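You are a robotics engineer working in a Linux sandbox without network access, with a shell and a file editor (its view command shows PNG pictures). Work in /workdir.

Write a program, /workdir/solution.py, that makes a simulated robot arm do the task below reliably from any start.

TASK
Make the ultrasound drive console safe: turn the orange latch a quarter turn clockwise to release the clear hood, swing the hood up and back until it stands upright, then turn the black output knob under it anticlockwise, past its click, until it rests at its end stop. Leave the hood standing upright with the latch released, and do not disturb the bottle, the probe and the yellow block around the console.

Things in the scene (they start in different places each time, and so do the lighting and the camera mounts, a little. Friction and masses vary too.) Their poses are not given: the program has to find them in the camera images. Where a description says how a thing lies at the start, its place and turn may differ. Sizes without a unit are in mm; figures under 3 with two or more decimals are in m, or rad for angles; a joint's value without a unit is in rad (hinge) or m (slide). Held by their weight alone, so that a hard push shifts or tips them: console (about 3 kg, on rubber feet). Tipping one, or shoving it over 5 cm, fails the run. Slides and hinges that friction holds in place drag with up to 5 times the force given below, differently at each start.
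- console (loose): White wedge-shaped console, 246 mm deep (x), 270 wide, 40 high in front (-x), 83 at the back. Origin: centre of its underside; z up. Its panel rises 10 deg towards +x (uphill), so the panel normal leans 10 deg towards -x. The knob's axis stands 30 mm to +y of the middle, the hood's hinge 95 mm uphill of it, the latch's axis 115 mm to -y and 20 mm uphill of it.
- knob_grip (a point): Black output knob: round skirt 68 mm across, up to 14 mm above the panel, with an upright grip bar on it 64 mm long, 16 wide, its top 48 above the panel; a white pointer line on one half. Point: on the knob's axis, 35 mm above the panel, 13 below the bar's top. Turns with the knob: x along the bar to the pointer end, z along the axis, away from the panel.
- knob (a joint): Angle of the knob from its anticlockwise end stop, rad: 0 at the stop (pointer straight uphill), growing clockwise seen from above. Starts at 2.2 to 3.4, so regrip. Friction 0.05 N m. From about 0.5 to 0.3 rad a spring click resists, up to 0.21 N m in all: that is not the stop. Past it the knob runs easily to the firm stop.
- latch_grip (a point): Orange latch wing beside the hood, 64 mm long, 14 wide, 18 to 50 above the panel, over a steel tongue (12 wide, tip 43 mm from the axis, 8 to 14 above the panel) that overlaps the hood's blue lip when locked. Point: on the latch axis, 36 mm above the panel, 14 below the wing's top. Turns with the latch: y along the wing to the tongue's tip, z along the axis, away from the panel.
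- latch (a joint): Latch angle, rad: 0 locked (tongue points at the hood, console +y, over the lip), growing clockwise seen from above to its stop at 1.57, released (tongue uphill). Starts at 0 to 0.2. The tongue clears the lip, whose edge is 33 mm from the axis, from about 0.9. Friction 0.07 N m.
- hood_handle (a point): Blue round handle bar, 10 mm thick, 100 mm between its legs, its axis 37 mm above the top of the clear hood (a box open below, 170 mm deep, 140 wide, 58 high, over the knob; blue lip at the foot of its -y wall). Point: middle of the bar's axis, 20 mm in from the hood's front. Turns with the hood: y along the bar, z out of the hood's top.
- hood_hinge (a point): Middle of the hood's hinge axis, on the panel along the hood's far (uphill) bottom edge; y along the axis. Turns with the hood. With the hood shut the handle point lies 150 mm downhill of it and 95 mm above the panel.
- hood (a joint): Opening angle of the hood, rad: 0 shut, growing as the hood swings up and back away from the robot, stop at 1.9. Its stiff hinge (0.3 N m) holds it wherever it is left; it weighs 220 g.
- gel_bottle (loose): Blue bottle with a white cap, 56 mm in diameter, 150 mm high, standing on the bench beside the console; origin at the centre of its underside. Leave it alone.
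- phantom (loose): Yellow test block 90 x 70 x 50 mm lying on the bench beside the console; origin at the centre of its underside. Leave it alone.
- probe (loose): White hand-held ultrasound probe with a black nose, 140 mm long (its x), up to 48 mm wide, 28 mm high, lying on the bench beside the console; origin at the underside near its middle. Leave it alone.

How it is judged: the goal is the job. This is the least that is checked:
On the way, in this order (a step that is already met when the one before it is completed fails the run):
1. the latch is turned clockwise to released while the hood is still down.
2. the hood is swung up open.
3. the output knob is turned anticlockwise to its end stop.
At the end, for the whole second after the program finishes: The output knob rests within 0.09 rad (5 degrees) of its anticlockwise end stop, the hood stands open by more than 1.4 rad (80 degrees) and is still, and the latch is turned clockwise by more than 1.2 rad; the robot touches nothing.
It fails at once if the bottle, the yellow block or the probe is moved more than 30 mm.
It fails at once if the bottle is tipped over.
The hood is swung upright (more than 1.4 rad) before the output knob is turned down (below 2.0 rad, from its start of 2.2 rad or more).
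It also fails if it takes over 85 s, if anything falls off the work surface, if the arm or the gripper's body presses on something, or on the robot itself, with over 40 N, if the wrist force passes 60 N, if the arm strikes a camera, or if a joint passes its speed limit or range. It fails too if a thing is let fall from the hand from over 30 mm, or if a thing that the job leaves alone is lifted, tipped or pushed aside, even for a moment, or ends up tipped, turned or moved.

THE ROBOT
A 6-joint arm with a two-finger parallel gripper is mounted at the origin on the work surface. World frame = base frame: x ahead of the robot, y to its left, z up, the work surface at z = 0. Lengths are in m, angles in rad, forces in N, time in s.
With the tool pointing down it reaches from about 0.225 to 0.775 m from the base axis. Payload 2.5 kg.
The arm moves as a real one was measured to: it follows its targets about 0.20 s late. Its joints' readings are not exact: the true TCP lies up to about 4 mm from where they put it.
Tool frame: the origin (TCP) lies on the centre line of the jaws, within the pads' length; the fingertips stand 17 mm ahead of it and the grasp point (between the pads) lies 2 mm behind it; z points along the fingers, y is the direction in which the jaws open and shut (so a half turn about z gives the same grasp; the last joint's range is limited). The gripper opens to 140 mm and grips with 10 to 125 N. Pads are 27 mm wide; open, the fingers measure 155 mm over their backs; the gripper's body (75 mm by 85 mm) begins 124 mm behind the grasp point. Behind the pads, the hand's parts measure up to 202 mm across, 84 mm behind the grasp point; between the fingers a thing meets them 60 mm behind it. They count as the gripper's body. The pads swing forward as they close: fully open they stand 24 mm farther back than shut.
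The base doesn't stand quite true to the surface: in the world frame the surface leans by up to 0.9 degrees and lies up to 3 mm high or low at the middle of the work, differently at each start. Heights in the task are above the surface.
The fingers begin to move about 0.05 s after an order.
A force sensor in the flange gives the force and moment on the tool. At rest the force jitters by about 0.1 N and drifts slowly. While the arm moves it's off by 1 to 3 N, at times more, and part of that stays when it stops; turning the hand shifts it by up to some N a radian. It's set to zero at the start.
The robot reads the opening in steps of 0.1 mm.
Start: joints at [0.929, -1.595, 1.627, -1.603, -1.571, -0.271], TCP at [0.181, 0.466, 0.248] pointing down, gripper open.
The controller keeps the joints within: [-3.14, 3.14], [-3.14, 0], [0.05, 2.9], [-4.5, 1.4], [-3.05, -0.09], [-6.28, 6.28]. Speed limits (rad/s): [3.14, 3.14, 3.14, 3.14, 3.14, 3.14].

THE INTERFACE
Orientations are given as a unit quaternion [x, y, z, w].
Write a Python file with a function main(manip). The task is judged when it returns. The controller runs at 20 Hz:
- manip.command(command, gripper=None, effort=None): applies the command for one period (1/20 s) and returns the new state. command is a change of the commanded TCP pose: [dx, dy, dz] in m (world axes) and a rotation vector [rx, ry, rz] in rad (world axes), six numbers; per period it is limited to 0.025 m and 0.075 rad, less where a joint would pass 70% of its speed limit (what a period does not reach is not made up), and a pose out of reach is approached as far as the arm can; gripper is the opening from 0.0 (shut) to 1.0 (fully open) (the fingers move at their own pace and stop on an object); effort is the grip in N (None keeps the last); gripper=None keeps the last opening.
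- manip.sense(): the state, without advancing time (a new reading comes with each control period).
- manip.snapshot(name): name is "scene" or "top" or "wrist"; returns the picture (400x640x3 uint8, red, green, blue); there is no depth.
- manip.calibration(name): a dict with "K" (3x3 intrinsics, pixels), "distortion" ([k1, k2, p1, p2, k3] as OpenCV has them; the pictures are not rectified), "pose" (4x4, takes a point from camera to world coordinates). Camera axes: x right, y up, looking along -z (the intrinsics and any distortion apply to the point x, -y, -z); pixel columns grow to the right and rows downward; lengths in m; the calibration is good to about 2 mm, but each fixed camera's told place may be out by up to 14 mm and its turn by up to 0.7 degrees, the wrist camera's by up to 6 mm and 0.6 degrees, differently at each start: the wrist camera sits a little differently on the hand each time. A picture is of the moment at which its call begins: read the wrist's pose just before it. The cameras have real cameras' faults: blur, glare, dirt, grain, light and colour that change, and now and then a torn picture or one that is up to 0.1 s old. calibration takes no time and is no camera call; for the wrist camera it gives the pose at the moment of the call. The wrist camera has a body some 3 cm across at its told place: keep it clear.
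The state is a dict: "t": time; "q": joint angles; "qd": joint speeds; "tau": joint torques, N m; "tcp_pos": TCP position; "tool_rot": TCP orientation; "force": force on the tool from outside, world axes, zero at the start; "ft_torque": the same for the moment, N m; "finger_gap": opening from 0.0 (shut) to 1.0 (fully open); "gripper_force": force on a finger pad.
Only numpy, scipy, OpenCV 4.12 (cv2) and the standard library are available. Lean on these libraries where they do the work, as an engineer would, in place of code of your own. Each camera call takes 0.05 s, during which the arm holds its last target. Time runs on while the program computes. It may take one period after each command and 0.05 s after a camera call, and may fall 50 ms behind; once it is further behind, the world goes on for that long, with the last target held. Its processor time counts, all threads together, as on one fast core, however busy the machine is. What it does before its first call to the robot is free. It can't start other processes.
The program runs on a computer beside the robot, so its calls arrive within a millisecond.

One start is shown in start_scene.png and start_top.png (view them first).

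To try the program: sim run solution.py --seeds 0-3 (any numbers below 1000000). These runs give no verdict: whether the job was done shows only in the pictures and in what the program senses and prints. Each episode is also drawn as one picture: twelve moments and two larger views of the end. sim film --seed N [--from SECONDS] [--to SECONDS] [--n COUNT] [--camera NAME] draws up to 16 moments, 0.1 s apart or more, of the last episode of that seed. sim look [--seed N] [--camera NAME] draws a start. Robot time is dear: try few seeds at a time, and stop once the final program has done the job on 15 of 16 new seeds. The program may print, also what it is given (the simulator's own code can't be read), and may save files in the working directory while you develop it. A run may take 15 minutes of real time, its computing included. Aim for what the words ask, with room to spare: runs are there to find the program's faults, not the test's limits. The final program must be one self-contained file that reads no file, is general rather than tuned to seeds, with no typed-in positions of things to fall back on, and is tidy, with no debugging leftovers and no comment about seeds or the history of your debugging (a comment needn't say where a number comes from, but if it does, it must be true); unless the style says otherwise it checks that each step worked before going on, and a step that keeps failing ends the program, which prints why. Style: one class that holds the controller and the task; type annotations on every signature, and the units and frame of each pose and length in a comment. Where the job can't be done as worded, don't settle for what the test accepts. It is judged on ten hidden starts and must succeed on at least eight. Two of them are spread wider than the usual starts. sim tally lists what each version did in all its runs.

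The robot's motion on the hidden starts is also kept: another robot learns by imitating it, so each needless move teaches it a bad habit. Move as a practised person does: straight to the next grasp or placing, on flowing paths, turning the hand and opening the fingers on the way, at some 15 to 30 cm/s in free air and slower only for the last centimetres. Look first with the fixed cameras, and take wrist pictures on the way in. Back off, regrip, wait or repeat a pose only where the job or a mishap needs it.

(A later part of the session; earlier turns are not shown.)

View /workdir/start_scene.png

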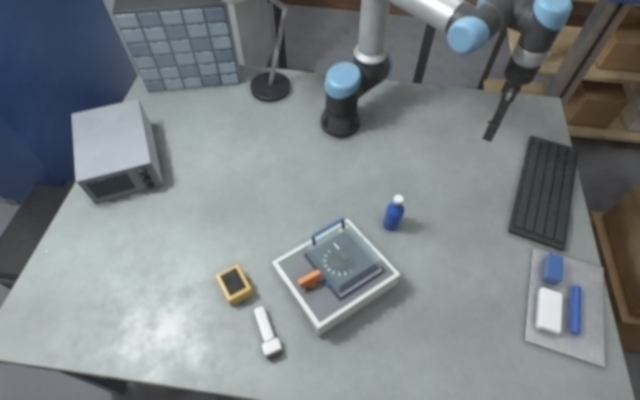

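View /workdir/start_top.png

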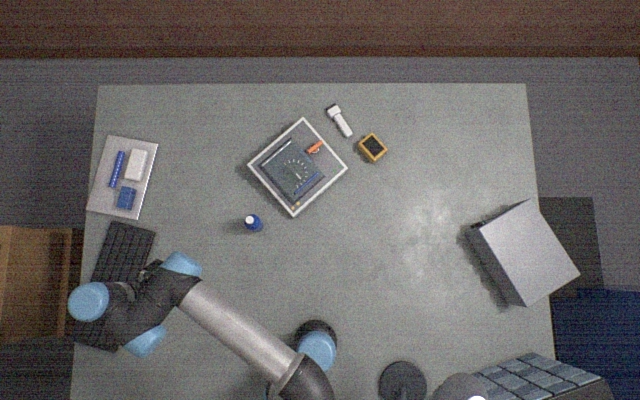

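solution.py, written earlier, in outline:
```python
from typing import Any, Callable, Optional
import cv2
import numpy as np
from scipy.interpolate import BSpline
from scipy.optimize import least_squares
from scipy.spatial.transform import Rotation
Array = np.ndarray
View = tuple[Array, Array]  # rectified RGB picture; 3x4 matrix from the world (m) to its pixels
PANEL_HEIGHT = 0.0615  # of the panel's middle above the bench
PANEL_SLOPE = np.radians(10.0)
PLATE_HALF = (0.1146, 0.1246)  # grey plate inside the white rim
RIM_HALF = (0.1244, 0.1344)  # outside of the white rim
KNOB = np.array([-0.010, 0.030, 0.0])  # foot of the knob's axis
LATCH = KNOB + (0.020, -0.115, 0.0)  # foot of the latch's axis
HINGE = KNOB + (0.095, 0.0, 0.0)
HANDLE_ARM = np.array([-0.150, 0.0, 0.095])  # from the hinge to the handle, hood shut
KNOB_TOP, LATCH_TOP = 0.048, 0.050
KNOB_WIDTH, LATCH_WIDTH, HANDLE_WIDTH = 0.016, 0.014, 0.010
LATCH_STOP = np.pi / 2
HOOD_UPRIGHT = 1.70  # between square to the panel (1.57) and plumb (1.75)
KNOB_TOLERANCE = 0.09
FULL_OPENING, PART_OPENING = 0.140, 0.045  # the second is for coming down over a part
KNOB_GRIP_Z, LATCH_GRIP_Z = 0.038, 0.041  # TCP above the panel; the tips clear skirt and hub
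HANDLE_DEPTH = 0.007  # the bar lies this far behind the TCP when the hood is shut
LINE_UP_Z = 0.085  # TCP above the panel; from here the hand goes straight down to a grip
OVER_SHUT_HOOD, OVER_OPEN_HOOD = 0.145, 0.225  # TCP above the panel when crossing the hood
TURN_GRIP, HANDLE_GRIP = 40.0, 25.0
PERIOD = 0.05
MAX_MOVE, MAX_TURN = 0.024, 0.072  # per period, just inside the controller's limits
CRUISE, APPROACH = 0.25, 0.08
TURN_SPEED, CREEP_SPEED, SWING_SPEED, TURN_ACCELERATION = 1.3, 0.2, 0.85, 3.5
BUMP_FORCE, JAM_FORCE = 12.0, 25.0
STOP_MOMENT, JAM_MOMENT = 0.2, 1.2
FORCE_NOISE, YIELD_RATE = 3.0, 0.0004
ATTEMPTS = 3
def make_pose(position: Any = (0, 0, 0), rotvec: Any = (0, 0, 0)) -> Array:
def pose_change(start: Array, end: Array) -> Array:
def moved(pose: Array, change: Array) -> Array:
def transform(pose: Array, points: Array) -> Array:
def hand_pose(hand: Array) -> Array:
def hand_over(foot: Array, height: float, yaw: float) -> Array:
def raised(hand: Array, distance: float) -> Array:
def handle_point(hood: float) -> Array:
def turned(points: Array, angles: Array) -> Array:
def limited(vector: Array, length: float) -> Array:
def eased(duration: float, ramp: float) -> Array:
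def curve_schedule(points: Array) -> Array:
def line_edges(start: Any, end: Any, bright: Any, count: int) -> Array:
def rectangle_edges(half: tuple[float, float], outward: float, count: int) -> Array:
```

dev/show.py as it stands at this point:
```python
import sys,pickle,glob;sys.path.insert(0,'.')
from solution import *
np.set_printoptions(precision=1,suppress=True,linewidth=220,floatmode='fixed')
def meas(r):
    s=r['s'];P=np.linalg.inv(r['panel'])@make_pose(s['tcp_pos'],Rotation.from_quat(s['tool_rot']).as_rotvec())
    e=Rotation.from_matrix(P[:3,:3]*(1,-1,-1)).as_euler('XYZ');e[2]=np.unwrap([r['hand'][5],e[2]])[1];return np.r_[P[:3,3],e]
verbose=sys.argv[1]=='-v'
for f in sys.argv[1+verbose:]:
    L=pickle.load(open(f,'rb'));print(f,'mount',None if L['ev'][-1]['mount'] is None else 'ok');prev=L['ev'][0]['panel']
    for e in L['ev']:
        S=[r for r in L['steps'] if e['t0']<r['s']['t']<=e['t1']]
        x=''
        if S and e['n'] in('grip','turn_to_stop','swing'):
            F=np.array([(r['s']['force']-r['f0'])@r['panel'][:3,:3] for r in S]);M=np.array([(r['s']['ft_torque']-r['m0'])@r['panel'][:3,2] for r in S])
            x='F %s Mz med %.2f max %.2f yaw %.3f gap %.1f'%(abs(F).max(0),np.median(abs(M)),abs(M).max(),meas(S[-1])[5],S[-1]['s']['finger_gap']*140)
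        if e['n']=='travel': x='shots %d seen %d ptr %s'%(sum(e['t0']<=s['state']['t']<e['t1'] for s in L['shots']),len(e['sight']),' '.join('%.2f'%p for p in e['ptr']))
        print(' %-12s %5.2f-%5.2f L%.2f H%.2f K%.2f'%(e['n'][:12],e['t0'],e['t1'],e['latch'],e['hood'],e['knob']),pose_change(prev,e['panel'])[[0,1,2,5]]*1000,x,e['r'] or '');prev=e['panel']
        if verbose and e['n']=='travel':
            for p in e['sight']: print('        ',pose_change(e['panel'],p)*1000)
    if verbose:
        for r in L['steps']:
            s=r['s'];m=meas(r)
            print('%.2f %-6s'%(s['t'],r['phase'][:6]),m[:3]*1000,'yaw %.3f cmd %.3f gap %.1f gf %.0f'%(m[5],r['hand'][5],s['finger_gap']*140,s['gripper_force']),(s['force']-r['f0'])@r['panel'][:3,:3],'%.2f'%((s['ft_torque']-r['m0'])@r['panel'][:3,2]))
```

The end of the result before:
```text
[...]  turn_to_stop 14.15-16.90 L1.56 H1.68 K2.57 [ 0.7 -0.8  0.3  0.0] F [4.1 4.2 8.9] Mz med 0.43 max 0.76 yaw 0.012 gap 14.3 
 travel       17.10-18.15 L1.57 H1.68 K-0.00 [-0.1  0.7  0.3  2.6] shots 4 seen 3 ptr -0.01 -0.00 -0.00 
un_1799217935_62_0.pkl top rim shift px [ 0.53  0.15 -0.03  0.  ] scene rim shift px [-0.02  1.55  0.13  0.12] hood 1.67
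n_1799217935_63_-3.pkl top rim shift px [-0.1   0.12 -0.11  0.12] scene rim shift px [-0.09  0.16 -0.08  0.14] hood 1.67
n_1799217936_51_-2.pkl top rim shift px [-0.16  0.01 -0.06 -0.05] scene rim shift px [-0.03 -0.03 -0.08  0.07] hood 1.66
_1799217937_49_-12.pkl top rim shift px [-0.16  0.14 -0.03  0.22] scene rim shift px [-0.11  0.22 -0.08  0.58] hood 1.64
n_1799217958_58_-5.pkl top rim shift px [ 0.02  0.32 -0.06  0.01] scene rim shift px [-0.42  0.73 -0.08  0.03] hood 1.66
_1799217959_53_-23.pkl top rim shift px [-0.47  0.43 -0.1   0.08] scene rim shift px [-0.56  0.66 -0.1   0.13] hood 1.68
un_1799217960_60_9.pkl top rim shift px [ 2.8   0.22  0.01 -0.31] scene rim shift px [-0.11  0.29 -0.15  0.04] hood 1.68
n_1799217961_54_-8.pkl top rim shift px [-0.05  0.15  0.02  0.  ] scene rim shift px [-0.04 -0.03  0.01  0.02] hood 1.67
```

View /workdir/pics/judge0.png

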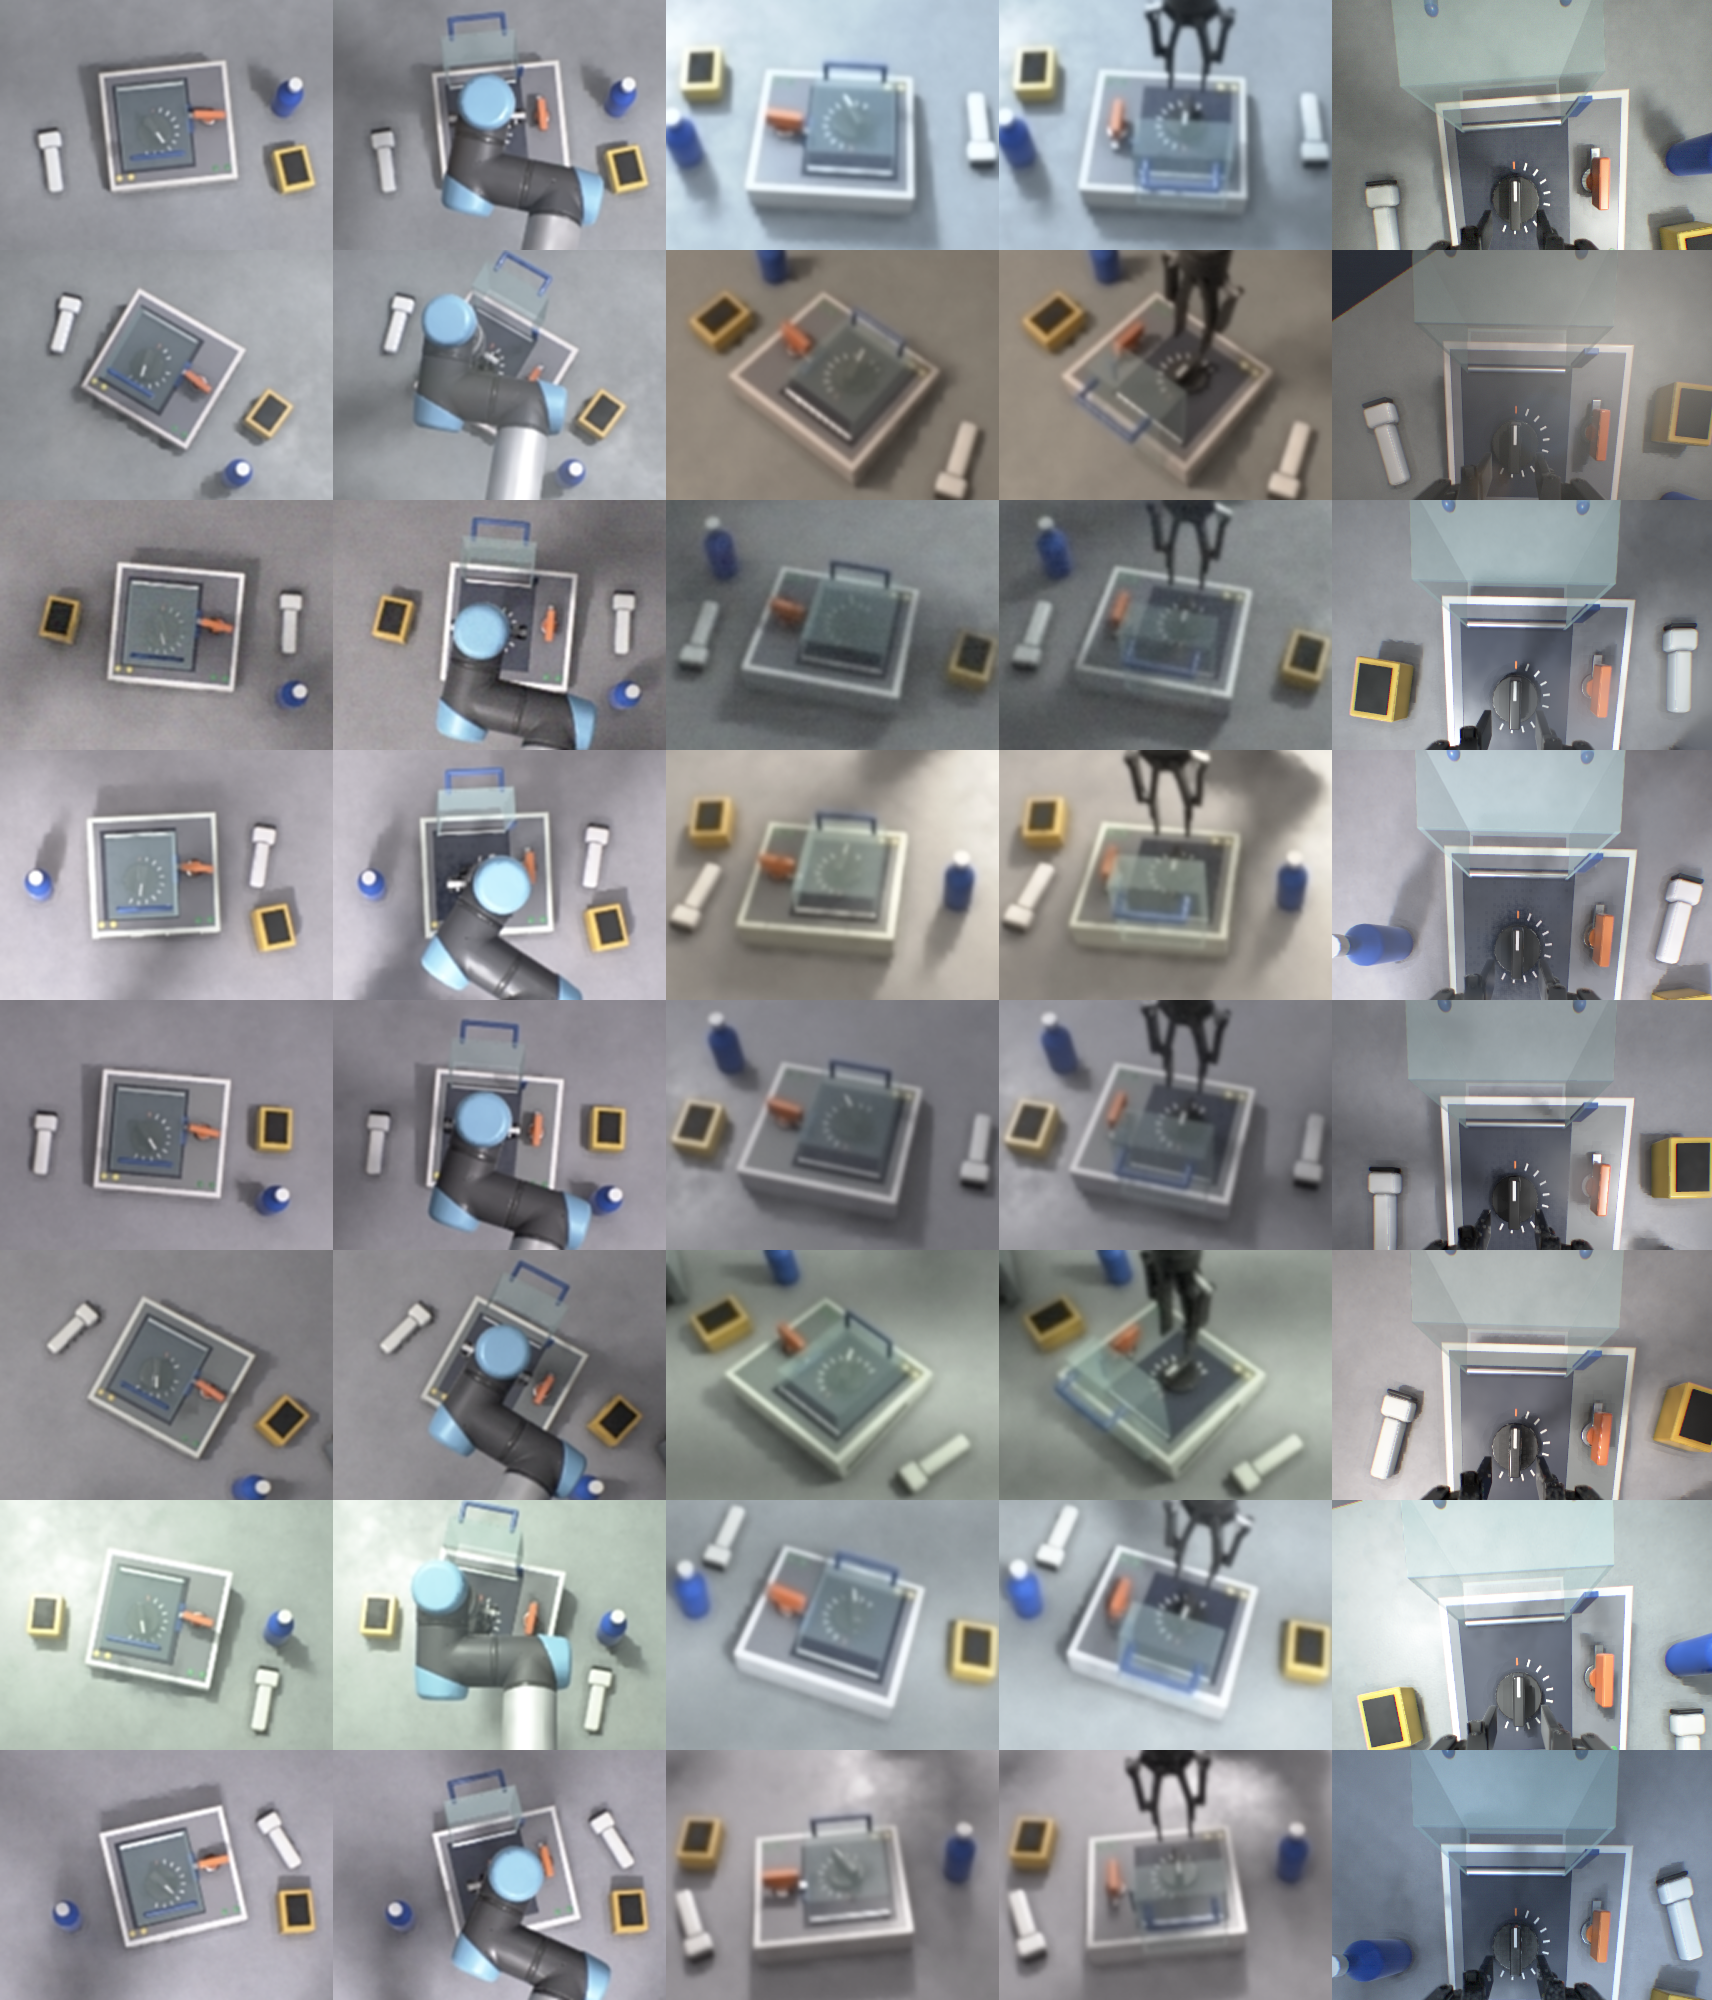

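```bash
cd /workdir; cat > dev/torq.py <<'E'
import sys,pickle;sys.path.insert(0,'.')
from solution import *
def meas(r):
    s=r['s'];P=np.linalg.inv(r['panel'])@make_pose(s['tcp_pos'],Rotation.from_quat(s['tool_rot']).as_rotvec())
    e=Rotation.from_matrix(P[:3,:3]*(1,-1,-1)).as_euler('XYZ');return np.unwrap([r['hand'][5],e[2]])[1]
im=np.full((1000,1500,3),255,np.uint8);rng=np.random.default_rng(1)
for k in(0,1):
    for m in np.arange(0,1.3,.2): cv2.line(im,(0,int(480+500*k-m*380)),(1500,int(480+500*k-m*380)),(220,220,220));cv2.putText(im,'%.1f'%m,(0,int(480+500*k-m*380)),0,.5,0)
X=lambda y:int(1350-(y*1800 if y<.3 else 540+(y-.3)*250))
for y in(0,.05,.1,.3,1,2,3): cv2.line(im,(X(y),0),(X(y),1000),(200,200,200));cv2.putText(im,str(y),(X(y),15),0,.5,0)
for f in sys.argv[1:]:
    L=pickle.load(open(f,'rb'));c=tuple(int(x) for x in rng.integers(0,220,3))
    for k,e in enumerate([e for e in L['ev'] if e['n']=='turn_to_stop'][:2]):
        d=(-1,1)[k];S=[r for r in L['steps'] if e['t0']<r['s']['t']<=e['t1']+.06]
        P=np.array([(X(-d*meas(r)),480+500*k+380*d*((r['s']['ft_torque']-r['m0'])@r['panel'][:3,2])) for r in S]).astype(np.int32)
        cv2.polylines(im,[P],False,c,1,cv2.LINE_AA)
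        for p in P: cv2.circle(im,tuple(map(int,p)),2,c,-1)
cv2.imwrite('pics/torq.png',im)
E
python3 dev/torq.py data/run_* data/old/*; python3 dev/show.py -v data/run_*60_9.pkl | grep turn_t | tail -56 | tr -s ' '
```

View /workdir/pics/torq.png

```text
5.65 turn_t [ 9.3 -84.0 40.7] yaw 0.008 cmd -0.033 gap 12.2 gf 40 [-0.5 2.0 1.0] 0.04
5.70 turn_t [ 9.3 -84.0 40.7] yaw -0.002 cmd -0.043 gap 12.2 gf 40 [-0.3 2.0 1.3] 0.06
5.75 turn_t [ 9.3 -84.0 40.7] yaw -0.013 cmd -0.053 gap 12.2 gf 40 [-0.1 1.7 1.4] 0.44
13.70 turn_t [-9.9 29.9 38.4] yaw -2.770 cmd -2.761 gap 14.3 gf 40 [-2.2 -1.1 7.2] -0.19
13.75 turn_t [-9.9 30.0 38.3] yaw -2.769 cmd -2.744 gap 14.3 gf 41 [-2.8 -1.1 7.6] -0.22
13.80 turn_t [-9.8 30.0 38.2] yaw -2.766 cmd -2.717 gap 14.3 gf 41 [-2.3 -1.0 7.0] -0.23
13.85 turn_t [-9.8 30.0 38.1] yaw -2.757 cmd -2.682 gap 14.3 gf 40 [-2.4 -0.7 6.2] -0.23
13.90 turn_t [-9.8 30.0 38.1] yaw -2.743 cmd -2.639 gap 14.3 gf 40 [-1.3 -0.4 5.3] -0.24
13.95 turn_t [-9.8 30.0 38.0] yaw -2.721 cmd -2.586 gap 14.3 gf 40 [-0.4 -0.2 3.7] -0.23
14.00 turn_t [-9.8 30.0 38.0] yaw -2.692 cmd -2.525 gap 14.3 gf 40 [-0.0 -0.0 3.1] -0.24
14.05 turn_t [-9.8 30.0 38.0] yaw -2.655 cmd -2.460 gap 14.3 gf 40 [ 0.0 -0.6 2.5] -0.25
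14.10 turn_t [-9.9 30.0 38.1] yaw -2.609 cmd -2.395 gap 14.3 gf 40 [ 0.6 -1.1 0.9] -0.23
14.15 turn_t [-9.9 30.0 38.1] yaw -2.558 cmd -2.330 gap 14.3 gf 40 [ 1.0 -0.3 0.9] -0.25
14.20 turn_t [-9.9 30.0 38.1] yaw -2.502 cmd -2.265 gap 14.3 gf 40 [ 0.9 -0.6 0.5] -0.27
14.25 turn_t [-9.9 30.0 38.1] yaw -2.442 cmd -2.200 gap 14.3 gf 40 [ 1.2 -0.5 0.7] -0.26
14.30 turn_t [-9.9 30.0 38.1] yaw -2.381 cmd -2.135 gap 14.3 gf 40 [ 1.4 -1.0 0.5] -0.27
14.35 turn_t [-9.9 30.0 38.1] yaw -2.318 cmd -2.070 gap 14.3 gf 40 [ 1.4 -0.4 0.6] -0.29
14.40 turn_t [-9.9 30.0 38.1] yaw -2.254 cmd -2.005 gap 14.3 gf 40 [ 1.8 -0.6 1.0] -0.28
14.45 turn_t [-9.9 30.0 38.1] yaw -2.190 cmd -1.940 gap 14.3 gf 40 [ 2.4 -0.8 0.5] -0.29
14.50 turn_t [-9.9 30.0 38.1] yaw -2.126 cmd -1.875 gap 14.3 gf 40 [ 2.2 -1.0 0.7] -0.30
14.55 turn_t [-10.0 30.1 38.1] yaw -2.061 cmd -1.810 gap 14.3 gf 40 [ 2.5 -1.5 0.5] -0.32
14.60 turn_t [-10.0 30.1 38.1] yaw -1.996 cmd -1.745 gap 14.3 gf 40 [ 2.1 -1.5 1.1] -0.33
14.65 turn_t [-10.0 30.1 38.1] yaw -1.931 cmd -1.680 gap 14.3 gf 40 [ 2.8 -1.4 1.7] -0.33
14.70 turn_t [-10.0 30.1 38.1] yaw -1.866 cmd -1.615 gap 14.3 gf 40 [ 2.4 -1.2 1.9] -0.33
14.75 turn_t [-10.0 30.1 38.1] yaw -1.801 cmd -1.550 gap 14.3 gf 40 [ 2.5 -0.8 1.9] -0.37
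14.80 turn_t [-10.0 30.1 38.1] yaw -1.736 cmd -1.485 gap 14.3 gf 40 [ 3.7 -0.7 1.3] -0.38
14.85 turn_t [-10.1 30.1 38.0] yaw -1.671 cmd -1.420 gap 14.3 gf 40 [ 3.6 -1.2 1.5] -0.38
14.90 turn_t [-10.1 30.1 38.0] yaw -1.606 cmd -1.355 gap 14.3 gf 40 [ 3.2 -1.6 1.6] -0.36
14.95 turn_t [-10.1 30.1 38.0] yaw -1.541 cmd -1.290 gap 14.3 gf 40 [ 3.1 -1.1 1.9] -0.41
15.00 turn_t [-10.2 30.1 38.0] yaw -1.476 cmd -1.225 gap 14.3 gf 40 [ 3.7 -1.0 1.2] -0.42
15.05 turn_t [-10.2 30.1 38.0] yaw -1.411 cmd -1.160 gap 14.3 gf 40 [ 3.3 -1.4 1.7] -0.42
15.10 turn_t [-10.2 30.1 38.0] yaw -1.346 cmd -1.095 gap 14.3 gf 40 [ 3.5 -1.1 2.1] -0.44
15.15 turn_t [-10.2 30.1 38.0] yaw -1.281 cmd -1.030 gap 14.3 gf 40 [ 3.6 -0.6 3.0] -0.45
15.20 turn_t [-10.3 30.1 38.0] yaw -1.216 cmd -0.965 gap 14.3 gf 40 [ 3.5 -0.6 3.1] -0.48
15.25 turn_t [-10.3 30.1 38.0] yaw -1.151 cmd -0.900 gap 14.3 gf 40 [ 3.9 -0.9 2.9] -0.51
15.30 turn_t [-10.4 30.1 37.9] yaw -1.086 cmd -0.835 gap 14.3 gf 40 [ 3.2 -0.5 3.6] -0.52
15.35 turn_t [-10.4 30.1 37.9] yaw -1.021 cmd -0.770 gap 14.3 gf 40 [ 3.3 -0.9 3.4] -0.52
15.40 turn_t [-10.4 30.1 37.9] yaw -0.956 cmd -0.705 gap 14.3 gf 40 [ 3.1 -0.5 2.6] -0.51
15.45 turn_t [-10.5 30.1 37.9] yaw -0.891 cmd -0.640 gap 14.3 gf 40 [ 3.6 -0.6 2.6] -0.53
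15.50 turn_t [-10.5 30.1 37.9] yaw -0.826 cmd -0.575 gap 14.3 gf 40 [3.3 0.1 2.5] -0.54
15.55 turn_t [-10.5 30.1 37.9] yaw -0.761 cmd -0.510 gap 14.3 gf 40 [3.6 0.3 3.3] -0.57
15.60 turn_t [-10.5 30.1 37.8] yaw -0.696 cmd -0.445 gap 14.3 gf 40 [4.0 0.4 2.9] -0.56
15.65 turn_t [-10.6 30.1 37.8] yaw -0.631 cmd -0.380 gap 14.3 gf 40 [3.2 0.9 1.9] -0.58
15.70 turn_t [-10.6 30.0 37.8] yaw -0.566 cmd -0.315 gap 14.3 gf 40 [3.1 0.8 2.3] -0.58
15.75 turn_t [-10.6 30.0 37.8] yaw -0.501 cmd -0.250 gap 14.3 gf 40 [ 2.6 -0.3 2.8] -0.60
15.80 turn_t [-10.6 30.0 37.8] yaw -0.436 cmd -0.192 gap 14.3 gf 40 [ 2.5 -0.6 3.5] -0.84
15.85 turn_t [-10.7 30.0 37.8] yaw -0.372 cmd -0.144 gap 14.3 gf 40 [2.4 0.0 3.1] -0.84
15.90 turn_t [-10.7 30.0 37.7] yaw -0.311 cmd -0.106 gap 14.3 gf 40 [3.1 1.4 2.5] -0.75
15.95 turn_t [-10.7 30.0 37.7] yaw -0.254 cmd -0.078 gap 14.3 gf 40 [2.8 1.4 1.7] -0.69
16.00 turn_t [-10.7 30.0 37.7] yaw -0.203 cmd -0.060 gap 14.3 gf 40 [2.0 1.7 3.0] -0.62
16.05 turn_t [-10.7 29.9 37.7] yaw -0.160 cmd -0.050 gap 14.3 gf 40 [3.0 1.3 2.9] -0.57
16.10 turn_t [-10.7 29.9 37.7] yaw -0.126 cmd -0.040 gap 14.3 gf 40 [2.6 1.1 2.2] -0.54
16.15 turn_t [-10.7 29.9 37.7] yaw -0.099 cmd -0.030 gap 14.3 gf 40 [2.7 1.4 2.4] -0.51
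16.20 turn_t [-10.7 29.9 37.7] yaw -0.078 cmd -0.020 gap 14.3 gf 40 [2.5 1.4 2.4] -0.56
16.25 turn_t [-10.7 29.9 37.7] yaw -0.061 cmd -0.010 gap 14.3 gf 40 [2.2 1.7 2.3] -0.61
16.30 turn_t [-10.7 29.9 37.7] yaw -0.046 cmd -0.000 gap 14.3 gf 40 [2.3 1.7 1.6] -0.64
```

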